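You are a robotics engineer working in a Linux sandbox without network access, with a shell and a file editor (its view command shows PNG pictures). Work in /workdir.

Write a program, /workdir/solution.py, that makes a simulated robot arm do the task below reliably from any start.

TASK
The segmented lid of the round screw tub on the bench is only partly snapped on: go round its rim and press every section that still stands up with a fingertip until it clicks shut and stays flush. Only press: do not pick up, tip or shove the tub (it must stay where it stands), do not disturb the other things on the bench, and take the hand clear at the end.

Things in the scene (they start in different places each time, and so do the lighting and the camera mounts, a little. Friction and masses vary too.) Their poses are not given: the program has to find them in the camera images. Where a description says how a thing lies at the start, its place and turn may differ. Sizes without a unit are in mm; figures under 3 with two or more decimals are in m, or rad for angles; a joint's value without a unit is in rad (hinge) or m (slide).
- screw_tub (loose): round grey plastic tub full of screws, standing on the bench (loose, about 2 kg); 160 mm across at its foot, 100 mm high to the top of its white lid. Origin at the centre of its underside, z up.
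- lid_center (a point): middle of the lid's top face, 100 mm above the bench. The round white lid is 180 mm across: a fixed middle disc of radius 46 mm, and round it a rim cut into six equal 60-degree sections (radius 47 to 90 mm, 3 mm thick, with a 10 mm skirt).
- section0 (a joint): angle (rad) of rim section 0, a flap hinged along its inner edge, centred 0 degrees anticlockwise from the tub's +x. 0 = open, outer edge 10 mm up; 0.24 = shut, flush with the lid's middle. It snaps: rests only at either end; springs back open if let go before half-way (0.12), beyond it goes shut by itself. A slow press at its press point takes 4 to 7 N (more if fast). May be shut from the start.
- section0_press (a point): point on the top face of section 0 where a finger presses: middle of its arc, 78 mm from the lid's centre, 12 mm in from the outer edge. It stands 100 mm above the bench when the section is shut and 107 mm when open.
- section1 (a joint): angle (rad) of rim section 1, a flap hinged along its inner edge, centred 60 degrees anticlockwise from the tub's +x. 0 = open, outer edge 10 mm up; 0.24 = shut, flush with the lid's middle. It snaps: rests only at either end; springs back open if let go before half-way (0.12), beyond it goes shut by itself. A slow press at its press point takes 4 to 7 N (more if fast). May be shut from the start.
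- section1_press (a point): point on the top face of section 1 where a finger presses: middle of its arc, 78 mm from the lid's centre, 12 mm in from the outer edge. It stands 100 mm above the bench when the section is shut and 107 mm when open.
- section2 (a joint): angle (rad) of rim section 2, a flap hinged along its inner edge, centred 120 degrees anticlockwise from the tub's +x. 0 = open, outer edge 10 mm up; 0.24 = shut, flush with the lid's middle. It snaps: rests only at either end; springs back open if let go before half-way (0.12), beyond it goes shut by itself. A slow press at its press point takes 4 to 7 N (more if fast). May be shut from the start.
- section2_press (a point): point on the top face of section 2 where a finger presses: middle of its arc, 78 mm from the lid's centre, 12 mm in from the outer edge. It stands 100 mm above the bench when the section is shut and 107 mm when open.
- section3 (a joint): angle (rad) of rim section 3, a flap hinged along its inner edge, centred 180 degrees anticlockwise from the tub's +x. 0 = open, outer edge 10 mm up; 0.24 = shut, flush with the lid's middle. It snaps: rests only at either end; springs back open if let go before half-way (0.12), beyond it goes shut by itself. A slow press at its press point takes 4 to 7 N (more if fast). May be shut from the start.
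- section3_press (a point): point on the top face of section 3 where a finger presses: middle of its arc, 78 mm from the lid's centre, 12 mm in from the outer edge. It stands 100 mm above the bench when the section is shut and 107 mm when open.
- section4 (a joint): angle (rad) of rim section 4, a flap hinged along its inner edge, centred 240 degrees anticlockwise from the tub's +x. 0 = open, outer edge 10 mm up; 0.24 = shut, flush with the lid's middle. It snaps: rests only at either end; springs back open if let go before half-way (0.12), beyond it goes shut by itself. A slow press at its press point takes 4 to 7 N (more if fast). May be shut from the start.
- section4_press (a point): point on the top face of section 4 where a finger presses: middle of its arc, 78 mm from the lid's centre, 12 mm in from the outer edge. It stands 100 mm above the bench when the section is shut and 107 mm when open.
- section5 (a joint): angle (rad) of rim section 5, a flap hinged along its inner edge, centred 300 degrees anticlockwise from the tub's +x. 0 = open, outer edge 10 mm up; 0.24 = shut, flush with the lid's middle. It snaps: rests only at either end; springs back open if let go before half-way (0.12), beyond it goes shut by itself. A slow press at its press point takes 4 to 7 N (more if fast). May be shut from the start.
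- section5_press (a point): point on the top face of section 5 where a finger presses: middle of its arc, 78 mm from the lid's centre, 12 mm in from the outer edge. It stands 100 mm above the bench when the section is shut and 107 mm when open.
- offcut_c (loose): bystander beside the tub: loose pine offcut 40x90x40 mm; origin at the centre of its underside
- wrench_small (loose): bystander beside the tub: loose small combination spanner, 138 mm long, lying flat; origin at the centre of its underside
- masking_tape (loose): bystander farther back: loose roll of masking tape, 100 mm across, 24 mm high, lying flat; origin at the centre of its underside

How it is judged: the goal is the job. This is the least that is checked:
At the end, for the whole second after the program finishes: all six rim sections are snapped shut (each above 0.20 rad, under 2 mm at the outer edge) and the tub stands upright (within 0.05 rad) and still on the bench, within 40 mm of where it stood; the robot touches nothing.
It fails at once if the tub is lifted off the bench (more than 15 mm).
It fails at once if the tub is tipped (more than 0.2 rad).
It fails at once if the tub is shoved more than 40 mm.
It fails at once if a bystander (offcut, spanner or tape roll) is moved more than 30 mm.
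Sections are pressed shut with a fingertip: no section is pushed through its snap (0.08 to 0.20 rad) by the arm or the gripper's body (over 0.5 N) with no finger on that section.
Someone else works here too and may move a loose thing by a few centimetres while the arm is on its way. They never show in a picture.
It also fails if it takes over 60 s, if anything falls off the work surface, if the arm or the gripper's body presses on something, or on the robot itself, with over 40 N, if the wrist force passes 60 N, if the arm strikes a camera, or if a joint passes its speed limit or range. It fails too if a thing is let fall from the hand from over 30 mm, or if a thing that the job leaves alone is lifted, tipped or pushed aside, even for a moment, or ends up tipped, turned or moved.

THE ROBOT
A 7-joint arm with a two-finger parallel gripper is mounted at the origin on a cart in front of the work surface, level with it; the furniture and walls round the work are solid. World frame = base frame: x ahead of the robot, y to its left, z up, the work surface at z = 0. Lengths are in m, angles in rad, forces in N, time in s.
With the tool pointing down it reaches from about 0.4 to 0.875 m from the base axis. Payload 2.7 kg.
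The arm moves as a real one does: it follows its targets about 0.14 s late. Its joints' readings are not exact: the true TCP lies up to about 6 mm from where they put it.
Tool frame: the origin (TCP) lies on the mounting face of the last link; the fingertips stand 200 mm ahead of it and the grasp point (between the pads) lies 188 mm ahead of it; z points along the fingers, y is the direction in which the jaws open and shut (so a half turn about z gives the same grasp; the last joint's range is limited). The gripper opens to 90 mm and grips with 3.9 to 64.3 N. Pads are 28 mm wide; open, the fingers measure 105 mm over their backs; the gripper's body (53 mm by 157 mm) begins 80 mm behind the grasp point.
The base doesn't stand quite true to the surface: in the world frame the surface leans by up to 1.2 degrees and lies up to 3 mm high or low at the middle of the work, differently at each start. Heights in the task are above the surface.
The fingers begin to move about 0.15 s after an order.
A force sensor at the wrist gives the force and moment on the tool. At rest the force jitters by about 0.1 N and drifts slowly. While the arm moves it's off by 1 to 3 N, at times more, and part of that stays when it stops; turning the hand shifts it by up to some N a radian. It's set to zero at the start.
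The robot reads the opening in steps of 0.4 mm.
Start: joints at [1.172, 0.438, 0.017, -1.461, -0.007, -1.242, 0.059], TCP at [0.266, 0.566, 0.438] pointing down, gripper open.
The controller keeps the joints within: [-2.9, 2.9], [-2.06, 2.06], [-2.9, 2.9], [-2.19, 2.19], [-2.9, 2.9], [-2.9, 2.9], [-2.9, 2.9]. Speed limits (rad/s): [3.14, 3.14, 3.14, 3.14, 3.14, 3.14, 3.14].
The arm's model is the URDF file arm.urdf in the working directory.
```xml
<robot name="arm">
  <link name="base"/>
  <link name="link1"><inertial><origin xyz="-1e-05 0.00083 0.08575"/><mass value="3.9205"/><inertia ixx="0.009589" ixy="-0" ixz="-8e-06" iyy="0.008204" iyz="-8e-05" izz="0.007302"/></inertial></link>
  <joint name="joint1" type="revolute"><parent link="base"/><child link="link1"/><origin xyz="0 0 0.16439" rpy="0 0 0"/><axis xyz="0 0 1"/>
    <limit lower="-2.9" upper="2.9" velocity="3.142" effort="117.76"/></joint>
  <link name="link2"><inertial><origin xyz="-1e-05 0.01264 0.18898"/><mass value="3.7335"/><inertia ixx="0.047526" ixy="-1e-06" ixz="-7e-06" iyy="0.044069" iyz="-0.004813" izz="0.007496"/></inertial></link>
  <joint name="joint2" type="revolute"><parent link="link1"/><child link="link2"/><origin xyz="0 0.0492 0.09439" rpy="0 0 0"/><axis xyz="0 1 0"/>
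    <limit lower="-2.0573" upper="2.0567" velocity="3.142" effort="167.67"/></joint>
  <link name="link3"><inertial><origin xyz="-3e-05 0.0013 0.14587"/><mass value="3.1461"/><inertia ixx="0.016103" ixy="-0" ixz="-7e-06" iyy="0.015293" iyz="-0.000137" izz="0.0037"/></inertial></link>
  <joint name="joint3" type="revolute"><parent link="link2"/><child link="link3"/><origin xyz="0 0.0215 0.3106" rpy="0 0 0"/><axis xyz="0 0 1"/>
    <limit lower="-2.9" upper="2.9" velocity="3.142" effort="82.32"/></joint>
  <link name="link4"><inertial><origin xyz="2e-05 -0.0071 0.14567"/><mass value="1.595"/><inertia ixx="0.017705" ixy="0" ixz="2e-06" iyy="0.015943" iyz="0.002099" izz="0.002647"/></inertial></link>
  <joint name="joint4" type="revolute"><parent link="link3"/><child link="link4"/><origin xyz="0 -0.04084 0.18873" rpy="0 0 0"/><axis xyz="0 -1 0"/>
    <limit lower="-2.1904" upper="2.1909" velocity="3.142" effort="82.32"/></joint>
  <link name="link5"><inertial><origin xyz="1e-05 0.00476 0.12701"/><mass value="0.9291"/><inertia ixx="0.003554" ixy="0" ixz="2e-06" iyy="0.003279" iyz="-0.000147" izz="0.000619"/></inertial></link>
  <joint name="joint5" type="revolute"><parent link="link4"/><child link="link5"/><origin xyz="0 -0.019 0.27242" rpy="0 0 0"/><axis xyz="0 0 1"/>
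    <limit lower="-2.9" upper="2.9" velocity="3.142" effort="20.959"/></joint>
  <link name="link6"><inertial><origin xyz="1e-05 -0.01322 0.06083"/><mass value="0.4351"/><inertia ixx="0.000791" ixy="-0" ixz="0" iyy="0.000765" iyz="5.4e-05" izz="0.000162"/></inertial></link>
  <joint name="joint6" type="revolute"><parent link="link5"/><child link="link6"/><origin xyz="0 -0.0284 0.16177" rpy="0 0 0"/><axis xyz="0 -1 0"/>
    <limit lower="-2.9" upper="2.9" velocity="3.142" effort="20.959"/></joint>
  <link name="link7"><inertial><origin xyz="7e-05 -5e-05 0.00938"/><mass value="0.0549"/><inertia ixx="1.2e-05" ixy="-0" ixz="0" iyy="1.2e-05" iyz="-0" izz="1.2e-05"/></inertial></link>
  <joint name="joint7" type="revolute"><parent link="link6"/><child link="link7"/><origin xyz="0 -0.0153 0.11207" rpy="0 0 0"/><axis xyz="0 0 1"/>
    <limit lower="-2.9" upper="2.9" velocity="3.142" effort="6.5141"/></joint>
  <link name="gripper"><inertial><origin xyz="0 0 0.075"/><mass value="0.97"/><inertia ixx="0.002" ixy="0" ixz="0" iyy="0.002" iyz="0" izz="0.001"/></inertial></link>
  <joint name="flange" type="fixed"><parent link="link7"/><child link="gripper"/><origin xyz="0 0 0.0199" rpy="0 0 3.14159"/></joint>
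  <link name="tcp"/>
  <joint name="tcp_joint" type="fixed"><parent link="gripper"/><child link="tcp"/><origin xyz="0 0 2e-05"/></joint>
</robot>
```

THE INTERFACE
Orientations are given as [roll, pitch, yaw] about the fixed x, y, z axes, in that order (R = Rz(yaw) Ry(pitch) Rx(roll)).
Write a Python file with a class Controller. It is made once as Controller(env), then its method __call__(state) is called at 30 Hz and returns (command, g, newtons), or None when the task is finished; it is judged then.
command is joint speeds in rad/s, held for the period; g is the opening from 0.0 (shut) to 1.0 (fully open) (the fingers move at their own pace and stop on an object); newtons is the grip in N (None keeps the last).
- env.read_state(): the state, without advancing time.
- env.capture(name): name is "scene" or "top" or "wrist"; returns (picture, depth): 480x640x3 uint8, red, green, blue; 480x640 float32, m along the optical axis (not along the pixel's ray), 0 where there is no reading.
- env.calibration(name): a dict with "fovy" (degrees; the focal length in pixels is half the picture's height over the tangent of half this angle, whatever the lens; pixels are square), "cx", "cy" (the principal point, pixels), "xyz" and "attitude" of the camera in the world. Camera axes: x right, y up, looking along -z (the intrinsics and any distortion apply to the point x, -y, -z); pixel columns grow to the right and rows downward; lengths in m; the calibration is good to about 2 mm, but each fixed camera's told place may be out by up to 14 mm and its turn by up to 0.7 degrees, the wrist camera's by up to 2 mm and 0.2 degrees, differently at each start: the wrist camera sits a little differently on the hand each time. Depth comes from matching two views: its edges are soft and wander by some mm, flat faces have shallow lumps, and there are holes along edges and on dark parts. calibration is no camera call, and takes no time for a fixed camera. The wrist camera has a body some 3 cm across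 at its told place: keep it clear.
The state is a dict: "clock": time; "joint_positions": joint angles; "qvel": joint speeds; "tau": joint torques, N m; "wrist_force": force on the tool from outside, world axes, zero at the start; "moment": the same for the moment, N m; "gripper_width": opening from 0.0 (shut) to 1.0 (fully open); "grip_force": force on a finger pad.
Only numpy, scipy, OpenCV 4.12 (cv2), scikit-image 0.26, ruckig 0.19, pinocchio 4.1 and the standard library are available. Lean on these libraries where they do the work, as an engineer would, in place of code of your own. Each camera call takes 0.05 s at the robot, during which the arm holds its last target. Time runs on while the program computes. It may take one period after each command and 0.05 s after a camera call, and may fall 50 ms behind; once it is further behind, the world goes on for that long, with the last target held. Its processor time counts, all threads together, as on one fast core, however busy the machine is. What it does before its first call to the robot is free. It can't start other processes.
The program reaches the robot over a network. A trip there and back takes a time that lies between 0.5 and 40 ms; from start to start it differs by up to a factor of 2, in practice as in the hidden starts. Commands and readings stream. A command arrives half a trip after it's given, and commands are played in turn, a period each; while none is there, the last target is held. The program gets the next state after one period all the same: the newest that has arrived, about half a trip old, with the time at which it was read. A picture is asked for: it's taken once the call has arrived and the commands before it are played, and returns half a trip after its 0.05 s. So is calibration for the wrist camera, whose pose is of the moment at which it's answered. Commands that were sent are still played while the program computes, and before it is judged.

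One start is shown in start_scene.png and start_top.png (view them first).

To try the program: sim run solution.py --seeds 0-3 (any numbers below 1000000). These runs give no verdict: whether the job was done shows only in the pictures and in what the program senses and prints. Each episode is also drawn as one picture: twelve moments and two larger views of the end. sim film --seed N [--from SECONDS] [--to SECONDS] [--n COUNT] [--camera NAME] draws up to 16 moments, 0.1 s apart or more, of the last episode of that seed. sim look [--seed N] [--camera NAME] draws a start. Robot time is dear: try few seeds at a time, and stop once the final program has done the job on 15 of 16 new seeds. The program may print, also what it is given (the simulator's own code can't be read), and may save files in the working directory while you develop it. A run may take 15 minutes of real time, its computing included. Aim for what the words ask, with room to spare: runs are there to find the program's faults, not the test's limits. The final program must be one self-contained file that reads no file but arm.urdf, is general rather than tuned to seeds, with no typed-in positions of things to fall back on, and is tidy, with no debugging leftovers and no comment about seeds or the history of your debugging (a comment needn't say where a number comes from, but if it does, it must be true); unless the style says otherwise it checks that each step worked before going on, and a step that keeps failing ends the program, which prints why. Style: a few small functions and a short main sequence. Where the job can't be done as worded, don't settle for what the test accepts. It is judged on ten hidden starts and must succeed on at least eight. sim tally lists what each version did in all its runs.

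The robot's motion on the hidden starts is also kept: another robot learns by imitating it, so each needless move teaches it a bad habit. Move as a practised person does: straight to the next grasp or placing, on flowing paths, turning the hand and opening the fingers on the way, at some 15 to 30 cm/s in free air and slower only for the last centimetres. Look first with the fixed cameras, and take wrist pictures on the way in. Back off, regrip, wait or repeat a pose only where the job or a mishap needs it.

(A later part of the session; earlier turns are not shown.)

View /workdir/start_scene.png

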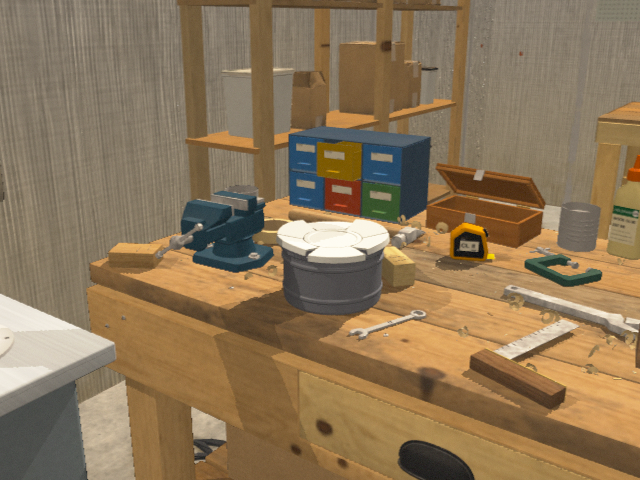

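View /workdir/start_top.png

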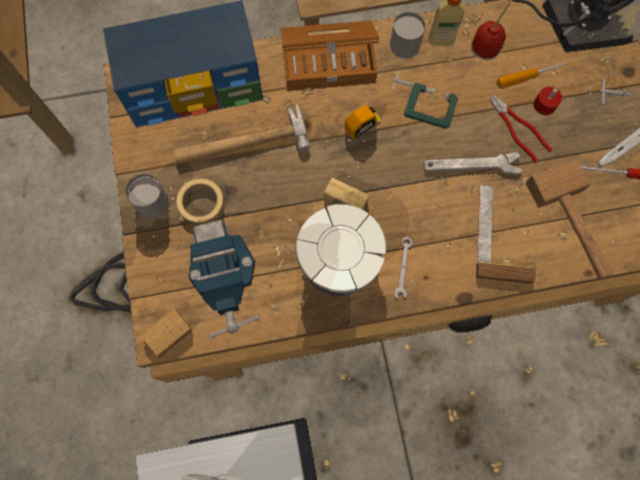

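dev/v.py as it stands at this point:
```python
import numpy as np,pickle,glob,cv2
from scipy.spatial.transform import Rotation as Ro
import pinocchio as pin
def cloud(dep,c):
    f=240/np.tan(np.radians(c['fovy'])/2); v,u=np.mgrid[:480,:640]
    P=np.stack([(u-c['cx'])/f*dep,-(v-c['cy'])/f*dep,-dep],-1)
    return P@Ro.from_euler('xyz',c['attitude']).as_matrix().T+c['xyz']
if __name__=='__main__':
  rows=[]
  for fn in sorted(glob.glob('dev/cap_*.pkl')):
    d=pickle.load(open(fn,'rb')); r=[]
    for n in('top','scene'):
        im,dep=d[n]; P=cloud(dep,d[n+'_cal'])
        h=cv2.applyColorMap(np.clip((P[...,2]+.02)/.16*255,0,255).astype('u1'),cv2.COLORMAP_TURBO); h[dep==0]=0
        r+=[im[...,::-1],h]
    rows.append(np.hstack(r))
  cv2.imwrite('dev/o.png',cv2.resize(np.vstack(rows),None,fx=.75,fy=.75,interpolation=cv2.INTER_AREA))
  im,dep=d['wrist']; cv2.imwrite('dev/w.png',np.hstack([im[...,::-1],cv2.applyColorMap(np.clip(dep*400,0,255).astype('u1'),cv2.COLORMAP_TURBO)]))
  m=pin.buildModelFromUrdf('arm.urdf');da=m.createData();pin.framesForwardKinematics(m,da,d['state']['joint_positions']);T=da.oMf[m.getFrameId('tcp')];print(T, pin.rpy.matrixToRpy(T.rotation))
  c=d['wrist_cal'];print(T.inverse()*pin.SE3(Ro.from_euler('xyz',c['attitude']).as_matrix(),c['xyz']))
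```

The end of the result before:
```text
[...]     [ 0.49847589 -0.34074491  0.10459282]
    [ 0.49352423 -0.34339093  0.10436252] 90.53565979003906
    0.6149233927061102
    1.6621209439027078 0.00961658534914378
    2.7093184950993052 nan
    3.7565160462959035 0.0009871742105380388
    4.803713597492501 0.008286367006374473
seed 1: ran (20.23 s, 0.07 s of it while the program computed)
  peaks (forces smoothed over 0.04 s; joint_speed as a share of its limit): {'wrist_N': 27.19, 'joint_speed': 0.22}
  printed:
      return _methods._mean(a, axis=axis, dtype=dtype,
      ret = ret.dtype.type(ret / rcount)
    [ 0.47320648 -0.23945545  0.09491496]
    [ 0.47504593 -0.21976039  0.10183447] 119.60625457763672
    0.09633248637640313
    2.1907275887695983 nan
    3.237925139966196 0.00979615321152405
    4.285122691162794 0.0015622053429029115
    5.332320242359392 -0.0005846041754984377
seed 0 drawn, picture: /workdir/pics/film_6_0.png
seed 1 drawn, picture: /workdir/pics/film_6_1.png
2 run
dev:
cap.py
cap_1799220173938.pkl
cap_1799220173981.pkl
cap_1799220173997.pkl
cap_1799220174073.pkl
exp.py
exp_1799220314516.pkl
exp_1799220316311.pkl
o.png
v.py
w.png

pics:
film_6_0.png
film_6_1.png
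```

```bash
cd /workdir; cat > dev/v2.py <<'E'
import numpy as np,pickle,glob,cv2,sys
from v import cloud
np.set_printoptions(precision=4,suppress=True,linewidth=160)
for j,fn in enumerate(sorted(glob.glob('dev/exp_*.pkl'))):
    d=pickle.load(open(fn,'rb')); t=[]
    for p in d['pics']:
        P=cloud(p['dep'],p['cal']); h=cv2.applyColorMap(np.clip((P[...,2]-d['c'][2]+.01)/.03*255,0,255).astype('u1'),cv2.COLORMAP_TURBO); h[p['dep']==0]=0
        t.append(cv2.resize(np.hstack([p['im'][:360,:,::-1],h[:360]]),None,fx=.5,fy=.5,interpolation=cv2.INTER_AREA))
        print(p['tag'],p['a']['clock'],p['b']['clock'],p['e']['clock'],p['cal']['xyz'])
    while len(t)%3:t.append(t[0]*0)
    cv2.imwrite('dev/o%d.png'%j,np.vstack([np.hstack(t[i:i+3]) for i in range(0,len(t),3)]))
    if j==0:
      for l in d['log'][:330]:
        print('%.3f'%l['clock'],(l['cmd']-d['c'])*1000//.1/10,(l['tip']-d['c'])*1000//.1/10,l['wrist_force'].round(1),round(l['gripper_width'],2)) if (l['clock']>3.3 or round(l['clock']*30)%6==0) else 0
E
python dev/v2.py
```

View /workdir/dev/o0.png

View /workdir/dev/o1.png

View /workdir/pics/film_6_0.png

```text
move 1.9167 1.975 1.975 [0.4469 0.1062 0.3804]
move 2.2417 2.3 2.3 [0.4551 0.0148 0.3768]
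move 2.5667 2.625 2.625 [ 0.4577 -0.0731  0.3681]
move 2.8917 2.95 2.95 [ 0.4606 -0.1566  0.3621]
move 3.2167 3.275 3.275 [ 0.4617 -0.2235  0.3569]
still 3.875 3.9333 3.9333 [ 0.4631 -0.2438  0.3536]
hover 4.9083 4.9667 4.9667 [ 0.4413 -0.237   0.2989]
down 7.7667 7.825 7.825 [ 0.4416 -0.2355  0.2723]
hover 9.3583 9.4167 9.4167 [ 0.4107 -0.3038  0.3003]
down 10.6167 10.675 10.675 [ 0.4102 -0.3046  0.2811]
hover 12.175 12.225 12.2333 [ 0.4529 -0.3656  0.2994]
down 14.1667 14.2167 14.225 [ 0.4539 -0.3653  0.2836]
hover 15.725 15.775 15.7833 [ 0.5281 -0.3581  0.2992]
down 16.9833 17.0333 17.0417 [ 0.5289 -0.358   0.2811]
end 18.875 18.925 18.9333 [ 0.4651 -0.2244  0.3804]
0.000 [-209.2  784.9  135.4] [-209.2  784.9  135.4] [0. 0. 0.] 1.0
2.008 [-89.1 315.   95.4] [-96.1 350.   99.8] [-0.2 -1.8 -0.6] 0.0
2.208 [-74.7 259.   90.6] [-84.6 307.8  97.5] [ 0.5  3.1 -1.3] 0.0
2.400 [-65.2 221.6  87.4] [-75.2 262.7  94.4] [-0.4 -0.2  1.9] 0.0
2.792 [-41.3 128.3  79.5] [-55.  175.   85.3] [-1.6  1.1  2.3] 0.0
3.308 [-22.4  54.2  73.2] [-26.   67.4  76.5] [-1.1  0.5 -0.4] 0.0
3.342 [-22.1  53.2  73.1] [-25.   64.1  76.1] [-1.7 -0.2 -0.8] 0.0
3.375 [-22.   52.7  73. ] [-24.1  61.5  75.8] [-1.1  0.  -0.6] 0.0
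3.408 [-22.   52.5  73. ] [-23.3  59.4  75.5] [-0.2  0.1  0.2] 0.0
3.442 [-22.   52.5  73. ] [-22.6  57.5  75.2] [-0.4  0.1  1.2] 0.0
3.475 [-22.   52.5  73. ] [-22.   55.9  74.9] [-0.6  0.5 -0. ] 0.0
3.508 [-22.   52.5  73. ] [-21.6  54.8  74.7] [-1.4  0.5  0.1] 0.0
3.542 [-22.   52.5  73. ] [-21.2  54.   74.5] [-1.4  0.4 -0.6] 0.0
3.575 [-22.   52.5  73. ] [-21.   53.5  74.4] [-0.9  0.6 -0.5] 0.0
3.608 [-22.   52.5  73. ] [-20.9  53.2  74.2] [-0.6  0.7 -0.6] 0.0
3.642 [-22.   52.5  73. ] [-21.   53.1  74.1] [-0.6  0.7 -0.6] 0.0
3.675 [-22.   52.5  73. ] [-21.2  53.   74.1] [-1.   0.8 -0.2] 0.0
3.708 [-22.   52.5  73. ] [-21.2  52.9  74. ] [-0.9  0.8 -0.2] 0.0
3.742 [-22.   52.5  73. ] [-21.2  52.9  73.9] [-0.7  0.9 -0.1] 0.0
3.775 [-22.   52.5  73. ] [-21.2  52.8  73.9] [-0.8  0.9 -0.1] 0.0
3.808 [-22.   52.5  73. ] [-21.2  52.8  73.9] [-0.9  0.8 -0.2] 0.0
3.842 [-22.   52.5  73. ] [-21.3  52.7  73.9] [-0.9  0.9 -0.2] 0.0
3.875 [-22.   52.5  73. ] [-21.3  52.7  73.9] [-1.   1.  -0.3] 0.0
4.042 [-22.   52.6  72.8] [-21.4  52.4  73.8] [-1.   1.  -0.1] 0.0
4.075 [-22.3  52.6  72.2] [-21.4  52.4  73.8] [-0.9  0.9 -0.1] 0.0
4.108 [-22.7  52.8  71.1] [-21.4  52.4  73.8] [-0.8  0.9 -0.2] 0.0
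4.142 [-23.5  53.1  69.2] [-21.4  52.4  73.7] [-0.9  1.  -0. ] 0.0
4.175 [-24.6  53.5  66.4] [-21.4  52.4  73.7] [-0.9  0.9 -0. ] 0.0
4.208 [-26.   54.1  62.8] [-21.4  52.4  73.6] [-0.8  0.7 -0. ] 0.0
4.242 [-27.6  54.7  58.6] [-21.4  52.4  73.4] [-1.4  1.   0.1] 0.0
4.275 [-29.5  55.5  53.8] [-21.   52.2  72.9] [-0.1  0.8  0.9] 0.0
4.308 [-31.5  56.3  48.7] [-20.6  52.1  71.3] [0.7 0.3 0.8] 0.0
4.342 [-33.5  57.1  43.6] [-21.2  52.3  68.6] [0.2 0.1 1.7] 0.0
4.375 [-35.6  57.8  38.5] [-22.7  52.7  64.9] [0.3 0.3 2.2] 0.0
4.408 [-37.5  58.6  33.6] [-24.8  53.3  60.5] [-1.1  1.   1.9] 0.0
4.442 [-39.2  59.3  29.2] [-27.2  54.   55.7] [-1.1  0.2  1. ] 0.0
4.475 [-40.7  59.8  25.4] [-29.5  54.6  50.7] [-0.8  0.9  0.5] 0.0
4.508 [-41.9  60.3  22.4] [-31.8  55.3  45.7] [-0.9  1.5  0.7] 0.0
4.542 [-42.7  60.6  20.3] [-33.9  55.9  40.9] [0.2 0.7 1. ] 0.0
4.575 [-43.2  60.8  19. ] [-35.9  56.5  36.3] [-0.   0.4  0.8] 0.0
4.608 [-43.5  60.9  18.3] [-37.8  57.   32.1] [-0.   0.4  0.3] 0.0
4.642 [-43.6  61.   18. ] [-39.5  57.5  28.5] [ 0.1  0.4 -0.3] 0.0
4.675 [-43.6  61.   18. ] [-40.8  57.8  25.5] [-0.6 -0.3 -1. ] 0.0
4.708 [-43.6  61.   18. ] [-41.9  58.2  23.2] [-0.4 -0.5 -0.8] 0.0
4.742 [-43.6  61.   18. ] [-42.6  58.4  21.5] [-0.5  0.8 -0.4] 0.0
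4.775 [-43.6  61.   18. ] [-43.1  58.5  20.4] [-0.9  0.5 -0.2] 0.0
4.808 [-43.6  61.   18. ] [-43.3  58.5  19.8] [-1.   0.5  0. ] 0.0
4.842 [-43.6  61.   18. ] [-43.2  58.7  19.5] [-0.8  0.8  0. ] 0.0
4.875 [-43.6  61.   18. ] [-43.1  58.9  19.3] [-0.6  0.7  0.3] 0.0
4.908 [-43.6  61.   17.6] [-43.   59.1  19.2] [-0.9  0.6  0.1] 0.0
5.000 [-43.6  61.   17.3] [-42.8  59.6  19.1] [-1.   0.4  0.3] 0.0
5.033 [-43.6  61.   17. ] [-42.8  59.8  19. ] [-1.   0.5  0.3] 0.0
5.067 [-43.6  61.   16.6] [-42.8  60.   18.9] [-1.   0.5  0.2] 0.0
5.100 [-43.6  61.   16.3] [-42.7  60.1  18.8] [-0.9  0.8  0. ] 0.0
5.133 [-43.6  61.   16. ] [-42.7  60.2  18.7] [-0.7  0.7  0.5] 0.0
5.167 [-43.6  61.   15.6] [-42.7  60.3  18.4] [-1.   0.6  0.3] 0.0
5.200 [-43.6  61.   15.3] [-42.8  60.4  18. ] [-1.   0.8  0.3] 0.0
5.233 [-43.6  61.   14.9] [-42.8  60.4  17.6] [-0.7  1.2  0. ] 0.0
5.267 [-43.6  61.   14.6] [-42.9  60.5  17.2] [-0.8  0.8 -0.3] 0.0
5.300 [-43.6  61.   14.3] [-42.9  60.5  16.8] [-1.   0.5  0.2] 0.0
5.333 [-43.6  61.   13.9] [-42.9  60.6  16.5] [-1.1  0.6  0.1] 0.0
5.367 [-43.6  61.   13.6] [-42.9  60.7  16.1] [-1.   0.6  0. ] 0.0
5.400 [-43.6  61.   13.3] [-42.9  60.8  15.7] [-1.1  0.5 -0.1] 0.0
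5.433 [-43.6  61.   12.9] [-43.   60.8  15.3] [-0.8  0.6 -0.2] 0.0
5.467 [-43.6  61.   12.6] [-43.   60.8  15. ] [-1.   0.6  0.1] 0.0
5.500 [-43.6  61.   12.3] [-43.   60.8  14.6] [-1.   0.4  0.1] 0.0
5.533 [-43.6  61.   11.9] [-43.   60.8  14.3] [-0.7  0.7  0.3] 0.0
5.567 [-43.6  61.   11.6] [-43.   60.8  14. ] [-0.3  0.9  0.4] 0.0
5.600 [-43.6  61.   11.3] [-43.   60.8  13.6] [-1.   0.9 -0.1] 0.0
5.633 [-43.6  61.   10.9] [-43.   60.8  13.3] [-0.8  1.   0.1] 0.0
5.667 [-43.6  61.   10.6] [-43.   60.8  13. ] [-0.9  0.5 -0. ] 0.0
5.700 [-43.6  61.   10.3] [-43.   60.8  12.6] [-1.1  0.6 -0.1] 0.0
5.733 [-43.6  61.    9.9] [-43.   60.8  12.3] [-1.1  1.   0.1] 0.0
5.767 [-43.6  61.    9.6] [-43.   60.7  12. ] [-1.   0.8  0.1] 0.0
5.800 [-43.6  61.    9.3] [-43.   60.7  11.6] [-0.8  0.7  0.1] 0.0
5.833 [-43.6  61.    8.9] [-43.   60.7  11.3] [-0.9  0.6  0.1] 0.0
5.867 [-43.6  61.    8.6] [-43.   60.7  11. ] [-0.8  0.6  0.1] 0.0
5.900 [-43.6  61.    8.3] [-43.   60.7  10.6] [-1.2  0.8  0. ] 0.0
5.933 [-43.6  61.    7.9] [-43.   60.7  10.3] [-1.   0.7 -0. ] 0.0
5.967 [-43.6  61.    7.6] [-43.   60.7  10. ] [-1.5  0.3 -0. ] 0.0
6.000 [-43.6  61.    7.3] [-43.   60.9   9.6] [-1.4  0.5  0.3] 0.0
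6.033 [-43.6  61.    6.9] [-43.   60.9   9.3] [-1.   0.3  0.4] 0.0
6.067 [-43.6  61.    6.6] [-43.   60.9   9. ] [-0.7  0.4  0.5] 0.0
6.100 [-43.6  61.    6.3] [-43.   60.9   8.6] [-1.   0.8  0.2] 0.0
6.133 [-43.6  61.    5.9] [-43.   60.9   8.3] [-0.7  0.9  0. ] 0.0
6.167 [-43.6  61.    5.6] [-43.   60.9   8. ] [-0.9  0.6  0. ] 0.0
6.200 [-43.6  61.    5.3] [-43.   60.9   7.6] [-1.1  1.   0.2] 0.0
6.233 [-43.6  61.    4.9] [-43.   60.9   7.3] [-1.2  1.   0.1] 0.0
6.267 [-43.6  61.    4.6] [-43.   60.8   7. ] [-1.   0.8  0.3] 0.0
6.300 [-43.6  61.    4.3] [-43.   60.8   6.6] [-0.9  0.7 -0.1] 0.0
6.333 [-43.6  61.    3.9] [-43.   60.8   6.3] [-1.2  0.8 -0.2] 0.0
6.367 [-43.6  61.    3.6] [-43.   60.8   6. ] [-1.2  0.8 -0.2] 0.0
6.400 [-43.6  61.    3.3] [-43.   60.8   5.6] [-1.   1.   0.3] 0.0
6.433 [-43.6  61.    2.9] [-43.   60.8   5.3] [-0.8  1.   0.3] 0.0
6.467 [-43.6  61.    2.6] [-43.   60.8   5. ] [-1.   0.7 -0.1] 0.0
6.500 [-43.6  61.    2.3] [-43.   60.8   4.6] [-0.8  0.5 -0.1] 0.0
6.533 [-43.6  61.    1.9] [-43.   60.8   4.3] [-0.8  0.8  0.1] 0.0
6.567 [-43.6  61.    1.6] [-43.   60.7   4. ] [-1.   0.9  0.1] 0.0
6.600 [-43.6  61.    1.3] [-43.   60.9   3.6] [-0.9  0.9 -0.2] 0.0
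6.633 [-43.6  61.    0.9] [-42.9  61.    3.3] [-0.8  0.6  0.1] 0.0
6.667 [-43.6  61.    0.6] [-42.9  61.    2.9] [-1.   0.6  0.4] 0.0
6.700 [-43.6  61.    0.3] [-42.9  61.    2.6] [-1.3  0.1  0.3] 0.0
6.733 [-43.6  61.   -0.1] [-42.9  61.    2.3] [-1.   0.2  0.4] 0.0
6.767 [-43.6  61.   -0.4] [-43.   60.9   2. ] [-0.9  0.5  0.3] 0.0
6.800 [-43.6  61.   -0.7] [-42.9  60.9   1.6] [-1.1  0.9 -0.4] 0.0
6.833 [-43.6  61.   -1.1] [-42.9  60.9   1.3] [-1.   0.9 -0.5] 0.0
6.867 [-43.6  61.   -1.4] [-43.   60.9   1. ] [-0.6  1.   0. ] 0.0
6.900 [-43.6  61.   -1.7] [-42.9  60.9   0.6] [-0.9  0.7 -0.1] 0.0
6.933 [-43.6  61.   -2.1] [-42.9  60.9   0.3] [-1.3  0.8  0. ] 0.0
6.967 [-43.6  61.   -2.4] [-43.   60.9   0. ] [-1.2  0.9  0.4] 0.0
7.000 [-43.6  61.   -2.7] [-42.9  60.9  -0.4] [-0.9  0.7  0.1] 0.0
7.033 [-43.6  61.   -3.1] [-43.   60.9  -0.7] [-0.7  0.7  0.2] 0.0
7.067 [-43.6  61.   -3.4] [-42.9  60.8  -1. ] [-0.6  0.5  0.1] 0.0
7.100 [-43.6  61.   -3.7] [-43.   60.8  -1.4] [-1.   0.8  0.2] 0.0
7.133 [-43.6  61.   -4.1] [-43.   60.8  -1.7] [-1.1  1.   0.4] 0.0
7.167 [-43.6  61.   -4.4] [-42.9  60.8  -2. ] [-1.1  0.8  0. ] 0.0
7.200 [-43.6  61.   -4.7] [-42.9  61.   -2.4] [-1.2  1.  -0.2] 0.0
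7.233 [-43.6  61.   -5.1] [-42.9  61.   -2.7] [-1.   0.4 -0.2] 0.0
7.267 [-43.6  61.   -5.4] [-42.9  61.   -3.1] [-0.9  0.3 -0. ] 0.0
7.300 [-43.6  61.   -5.7] [-42.9  61.   -3.4] [-1.   0.3 -0.1] 0.0
7.333 [-43.6  61.   -6.1] [-42.9  61.   -3.7] [-1.2  0.5  0.3] 0.0
7.367 [-43.6  61.   -6.4] [-42.9  61.   -4. ] [-1.3  0.5  0.4] 0.0
7.400 [-43.6  61.   -6.7] [-42.9  61.   -4.4] [-1.   0.3  0.1] 0.0
7.433 [-43.6  61.   -7.1] [-42.9  61.   -4.7] [-0.9  0.6  0.3] 0.0
7.467 [-43.6  61.   -7.4] [-42.9  60.9  -5. ] [-0.8  0.4  0.5] 0.0
7.500 [-43.6  61.   -7.7] [-42.9  60.9  -5.4] [-1.   0.5  0.4] 0.0
7.533 [-43.6  61.   -8.1] [-42.9  60.9  -5.7] [-1.1  0.6  0. ] 0.0
7.567 [-43.6  61.   -8.1] [-42.9  60.9  -6. ] [-1.2  0.5 -0. ] 0.0
7.600 [-43.6  61.   -8.1] [-42.9  60.9  -6.4] [-1.   0.7  0. ] 0.0
7.633 [-43.6  61.   -8.1] [-42.9  60.9  -6.7] [-1.1  0.7 -0. ] 0.0
7.667 [-43.6  61.   -8.1] [-43.   60.9  -7. ] [-0.9  0.2 -0. ] 0.0
7.700 [-43.6  61.   -8.1] [-43.   60.9  -7.1] [-0.9  0.5  0.1] 0.0
7.733 [-43.6  61.   -8.1] [-43.   60.9  -7.3] [-0.9  0.6  0.3] 0.0
7.767 [-43.6  61.   -8. ] [-43.   60.9  -7.3] [-0.8  0.6  0.3] 0.0
7.858 [-43.6  61.   -7.8] [-42.9  61.1  -7.4] [-0.9  0.8  0. ] 0.0
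7.892 [-43.6  61.   -7.2] [-42.9  61.1  -7.4] [-0.8  0.7  0.1] 0.0
7.925 [-43.6  61.   -6.1] [-42.9  61.1  -7.4] [-0.9  0.6  0.1] 0.0
7.958 [-43.6  61.   -4.2] [-42.9  61.1  -7.4] [-0.8  0.6  0.1] 0.0
7.992 [-43.6  61.   -1.7] [-42.9  61.1  -7.4] [-0.8  0.7  0.2] 0.0
8.025 [-43.6  61.    1.4] [-42.9  61.1  -7.4] [-0.9  0.7  0.1] 0.0
8.058 [-43.6  61.    4.7] [-42.9  61.1  -7.4] [-0.8  0.7  0.1] 0.0
8.092 [-43.6  61.    8.1] [-43.6  61.3  -7.3] [-0.4  0.7 -0.5] 0.0
8.125 [-43.6  61.   11.5] [-45.1  61.8  -6.7] [-0.   0.6 -0.5] 0.0
8.158 [-43.6  61.   14.7] [-46.7  62.4  -5.3] [-0.7  0.5 -1.2] 0.0
8.192 [-43.6  61.   17.4] [-47.5  62.7  -3. ] [-1.6  1.8 -1.5] 0.0
8.225 [-43.6  61.   19.5] [-47.4  62.8   0.2] [-1.6  1.2 -1. ] 0.0
8.258 [-43.6  61.   20.8] [-46.8  62.8   3.9] [-1.5  0.5 -0.3] 0.0
8.292 [-43.6  61.   21.6] [-45.9  62.6   7.7] [-2.1  1.3  1. ] 0.0
8.325 [-43.6  61.   21.9] [-45.   62.5  11.4] [-1.8  1.2  0.1] 0.0
8.358 [-43.6  61.   21.9] [-44.2  62.3  14.6] [-1.4  0.9  0.3] 0.0
8.392 [-43.6  61.   21.9] [-43.6  62.   17.2] [-0.8  0.4  1.1] 0.0
8.425 [-43.6  61.   21.9] [-43.2  61.7  19.2] [-0.5  0.7  0.7] 0.0
8.458 [-43.7  60.7  21.9] [-43.   61.4  20.5] [-0.7  0.7  0. ] 0.0
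8.492 [-44.   60.2  21.9] [-43.   61.3  21.3] [-0.6  0.9 -0.1] 0.0
8.525 [-44.5  59.   21.8] [-43.   61.3  21.8] [-1.1  0.7  0. ] 0.0
8.558 [-45.4  57.1  21.7] [-43.2  61.2  22. ] [-1.   0.8 -0. ] 0.0
8.592 [-46.6  54.4  21.6] [-43.3  61.2  22.1] [-0.9  1.1 -0.1] 0.0
8.625 [-48.3  50.7  21.3] [-43.4  60.9  22.1] [-0.7  1.4 -0.2] 0.0
8.658 [-50.3  46.3  21.1] [-43.7  60.1  22.1] [-1.2  1.4 -0.3] 0.0
8.692 [-52.7  41.2  20.8] [-44.3  58.7  22.1] [-0.7  1.2 -0.7] 0.0
8.725 [-55.2  35.6  20.5] [-45.   56.5  22.1] [-0.5  1.3 -0.3] 0.0
8.758 [-57.9  29.7  20.1] [-46.2  53.7  22.1] [ 0.3  1.3 -0.3] 0.0
8.792 [-60.6  23.8  19.8] [-47.6  50.   22.1] [ 0.2  1.1 -0.5] 0.0
8.825 [-63.2  18.   19.4] [-49.3  45.7  22.1] [ 0.   0.1 -0.3] 0.0
8.858 [-65.7  12.4  19.1] [-51.3  40.9  22.1] [-0.7 -0.2  0.5] 0.0
8.892 [-68.1   7.3  18.8] [-53.6  35.6  22.1] [-1.5 -0.  -1.1] 0.0
8.925 [-70.1   2.9  18.5] [-56.   30.2  22.1] [-2.1  1.2 -1. ] 0.0
8.958 [-71.7  -0.7  18.3] [-58.5  24.7  22.1] [-1.4  0.6  0.1] 0.0
8.992 [-73.   -3.5  18.2] [-61.1  19.3  22.1] [-1.2 -0.3 -0.3] 0.0
9.025 [-73.8  -5.3  18.1] [-63.6  14.1  22.1] [-1.1 -0.1 -0.6] 0.0
9.058 [-74.3  -6.5  18. ] [-66.1   9.3  22.2] [ 0.3 -0.5 -0.9] 0.0
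9.092 [-74.6  -7.   18. ] [-68.3   4.9  22.2] [-1.9  0.  -0.8] 0.0
9.125 [-74.7  -7.2  18. ] [-69.8   1.   22.2] [-1.4  0.3  0.7] 0.0
9.158 [-74.7  -7.3  18. ] [-71.1  -2.   22.2] [-1.3  0.2  0.4] 0.0
9.192 [-74.7  -7.3  18. ] [-72.   -4.2  22.2] [-0.8  0.   0.6] 0.0
9.225 [-74.7  -7.3  18. ] [-72.6  -5.8  22.2] [-0.3  0.3  0.5] 0.0
9.258 [-74.7  -7.3  18. ] [-73.1  -6.7  21.9] [-0.9  0.6  0.3] 0.0
9.292 [-74.7  -7.3  18. ] [-73.3  -7.3  21.6] [-0.9  1.  -0.1] 0.0
9.325 [-74.7  -7.3  18. ] [-73.4  -7.5  21.3] [-1.1  0.7  0.1] 0.0
9.358 [-74.7  -7.3  17.3] [-73.4  -7.6  21. ] [-1.   0.5  0.1] 0.0
9.450 [-74.7  -7.3  16.6] [-73.5  -7.6  20.2] [-1.1  0.9 -0. ] 0.0
9.483 [-74.7  -7.3  16. ] [-73.4  -7.7  19.9] [-1.   0.9 -0.1] 0.0
9.517 [-74.7  -7.3  15.3] [-73.3  -7.7  19.6] [-1.1  0.8  0.2] 0.0
9.550 [-74.7  -7.3  14.6] [-73.1  -7.8  19.3] [-0.8  1.1  0.3] 0.0
9.583 [-74.7  -7.3  14. ] [-72.9  -8.   18.8] [-1.   1.2  0.7] 0.0
9.617 [-74.7  -7.3  13.3] [-72.6  -8.1  18.4] [-1.2  0.7  0.4] 0.0
9.650 [-74.7  -7.3  12.6] [-72.3  -8.3  17.9] [-0.8  0.4  0.1] 0.0
9.683 [-74.7  -7.3  12. ] [-72.   -8.5  17.3] [-0.6  0.5  0.2] 0.0
9.717 [-74.7  -7.3  11.3] [-71.8  -8.6  16.7] [-0.6  0.6  0.4] 0.0
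9.750 [-74.7  -7.3  10.6] [-72.   -8.5  15.9] [-0.8  0.7  0.7] 0.0
9.783 [-74.7  -7.3  10. ] [-72.3  -8.4  15.1] [-0.9  0.3  0.7] 0.0
9.817 [-74.7  -7.3   9.3] [-72.6  -8.2  14.2] [-0.4  0.5  0.6] 0.0
9.850 [-74.7  -7.3   8.6] [-72.9  -8.1  13.3] [-0.9  0.5  0.4] 0.0
9.883 [-74.7  -7.3   8. ] [-73.2  -8.1  12.5] [-0.9  0.5  0.3] 0.0
9.917 [-74.7  -7.3   7.3] [-73.2  -8.1  11.8] [-1.2  1.1  4.6] 0.0
9.950 [-74.7  -7.3   6.6] [-73.3  -8.   11.3] [-1.5  1.4  3.4] 0.0
9.983 [-74.7  -7.3   6. ] [-73.4  -8.   10.6] [-1.3  1.9  3.4] 0.0
10.017 [-74.7  -7.3   5.3] [-73.5  -7.8   9.9] [-1.5  1.6  2.7] 0.0
10.050 [-74.7  -7.3   4.6] [-73.7  -7.8   9.1] [-0.5  1.7  2.6] 0.0
10.083 [-74.7  -7.3   4. ] [-73.9  -7.8   8.3] [-0.3  1.6  1.2] 0.0
10.117 [-74.7  -7.3   3.3] [-74.   -7.8   7.5] [-0.6  0.8  0.8] 0.0
10.150 [-74.7  -7.3   2.6] [-74.1  -8.    6.7] [-0.7  0.5  0.8] 0.0
10.183 [-74.7  -7.3   2. ] [-74.3  -8.1   6. ] [-0.8  0.9  0.8] 0.0
10.217 [-74.7  -7.3   1.3] [-74.4  -8.2   5.2] [-0.6  0.2  0.6] 0.0
10.250 [-74.7  -7.3   0.6] [-74.5  -8.3   4.5] [-0.7  0.6  0.4] 0.0
10.283 [-74.7  -7.3   0. ] [-74.5  -8.2   3.9] [-0.3  0.1  0.3] 0.0
10.317 [-74.7  -7.3  -0.7] [-74.5  -8.1   3.2] [-0.3  0.2  0.1] 0.0
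10.350 [-74.7  -7.3  -1.4] [-74.4  -8.1   2.5] [-0.6  0.5  0.4] 0.0
10.383 [-74.7  -7.3  -2. ] [-74.4  -8.1   2. ] [-1.9  1.5  8.9] 0.0
10.417 [-74.7  -7.3  -2. ] [-74.4  -8.2   1.8] [-3.5  2.4 14. ] 0.0
10.450 [-74.7  -7.3  -2. ] [-74.4  -8.2   1.6] [-4.7  3.1 18.1] 0.0
10.483 [-74.7  -7.3  -2. ] [-74.4  -8.2   1.5] [-5.6  3.6 20.9] 0.0
10.517 [-74.7  -7.3  -2. ] [-74.4  -8.2   1.4] [-6.4  3.9 22.8] 0.0
10.550 [-74.7  -7.3  -2. ] [-74.4  -8.2   1.4] [-7.   4.3 23.8] 0.0
10.583 [-74.7  -7.3  -2. ] [-74.4  -8.2   1.3] [-7.4  4.5 24.1] 0.0
10.617 [-74.7  -7.3  -2. ] [-74.4  -8.3   1.3] [-7.5  4.7 24.1] 0.0
10.708 [-74.7  -7.3  -1.8] [-74.4  -8.3   1.3] [-7.3  4.6 25.9] 0.0
10.742 [-74.7  -7.3  -1.2] [-74.4  -8.3   1.3] [-7.3  4.7 26.2] 0.0
10.775 [-74.7  -7.3  -0.1] [-74.4  -8.3   1.2] [-7.4  4.7 26.2] 0.0
10.808 [-74.7  -7.3   1.7] [-74.4  -8.3   1.3] [-7.4  4.6 26.2] 0.0
10.842 [-74.7  -7.3   4.1] [-74.4  -8.3   1.3] [-7.4  4.6 26.2] 0.0
10.875 [-74.7  -7.3   6.9] [-74.4  -8.3   1.3] [-7.4  4.7 26.2] 0.0
10.908 [-74.7  -7.3   9.9] [-74.4  -8.3   1.3] [-7.3  4.7 26.2] 0.0
10.942 [-74.7  -7.3  12.8] [-74.4  -8.2   1.3] [-5.1  4.  24.3] 0.0
10.975 [-74.7  -7.3  15.6] [-74.4  -8.1   1.7] [-0.3  1.3 15.1] 0.0
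11.008 [-74.7  -7.3  18. ] [-74.6  -8.    2.4] [ 1.8 -0.8  1.4] 0.0
11.042 [-74.7  -7.3  19.9] [-76.1  -7.2   3.3] [-1.6 -0.2  0.8] 0.0
11.075 [-74.7  -7.3  21.1] [-77.7  -6.4   4.6] [-2.5  0.9  0.4] 0.0
11.108 [-74.7  -7.3  21.7] [-78.5  -5.9   6.7] [-1.8  0.8 -0. ] 0.0
11.142 [-74.7  -7.3  21.9] [-78.4  -5.8   9.2] [-1.2  1.  -0.7] 0.0
11.175 [-74.7  -7.3  21.9] [-77.8  -6.   11.9] [-1.6  0.5  0.4] 0.0
11.208 [-74.7  -7.3  21.9] [-77.   -6.3  14.4] [-0.9  0.7  0.9] 0.0
11.242 [-74.7  -7.3  21.9] [-76.2  -6.6  16.5] [-0.8  1.4  0.9] 0.0
11.275 [-74.5  -7.5  21.9] [-75.6  -6.9  18.2] [-0.5  1.2  0.5] 0.0
11.308 [-74.1  -8.1  21.9] [-75.3  -7.   19.3] [-1.   1.4  0.5] 0.0
11.342 [-73.3  -9.2  21.8] [-75.   -7.1  20.1] [-0.9  1.3  0.3] 0.0
11.375 [-71.9 -11.1  21.7] [-74.9  -7.2  20.6] [-0.7  0.9  0.4] 0.0
11.408 [-70.  -13.9  21.5] [-74.6  -7.3  21. ] [-0.8  0.9 -0.5] 0.0
11.442 [-67.4 -17.5  21.3] [-74.2  -7.5  21.4] [-1.2  0.7 -0.7] 0.0
11.475 [-64.3 -21.9  21. ] [-73.4  -8.3  22.2] [-1.   1.1 -1.2] 0.0
11.508 [-60.7 -26.8  20.7] [-72.1  -9.8  23.3] [-1.2  0.6 -0.4] 0.0
11.542 [-57.  -32.1  20.3] [-70.2 -12.   24.2] [-2.4  0.6  0.8] 0.0
11.575 [-53.  -37.6  20. ] [-67.9 -15.   24.8] [-2.   1.5  0.5] 0.0
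11.608 [-49.1 -43.1  19.6] [-65.2 -18.8  25. ] [-2.4  1.2 -0. ] 0.0
11.642 [-45.3 -48.5  19.3] [-62.1 -23.1  24.9] [-1.7  0.1  0.3] 0.0
11.675 [-41.7 -53.4  18.9] [-58.8 -28.   24.7] [-2.  -0.  -0.5] 0.0
move 2.1917 2.25 2.2583 [0.462  0.0304 0.3877]
move 2.525 2.5833 2.5917 [ 0.469  -0.0582  0.381 ]
move 2.8583 2.9167 2.925 [ 0.4766 -0.1462  0.3765]
move 3.1917 3.25 3.2583 [ 0.4827 -0.2293  0.3725]
move 3.525 3.5917 3.5917 [ 0.4862 -0.3054  0.3683]
move 3.8583 3.925 3.925 [ 0.4881 -0.3425  0.3641]
still 4.3583 4.425 4.425 [ 0.4883 -0.3452  0.3633]
hover 5.4417 5.5 5.5 [ 0.496  -0.347   0.3013]
down 7.7333 7.7917 7.7917 [ 0.4966 -0.3459  0.2834]
hover 9.2917 9.35 9.3583 [ 0.4365 -0.3881  0.301 ]
down 10.625 10.6833 10.6917 [ 0.4357 -0.3892  0.2829]
hover 12.225 12.2833 12.2917 [ 0.4416 -0.4639  0.3013]
down 14.6583 14.7167 14.725 [ 0.442  -0.464   0.2823]
hover 16.225 16.2833 16.2917 [ 0.5087 -0.496   0.3027]
down 17.625 17.6917 17.6917 [ 0.51   -0.4949  0.2822]
end 19.5917 19.6583 19.6583 [ 0.484  -0.3476  0.3828]
```

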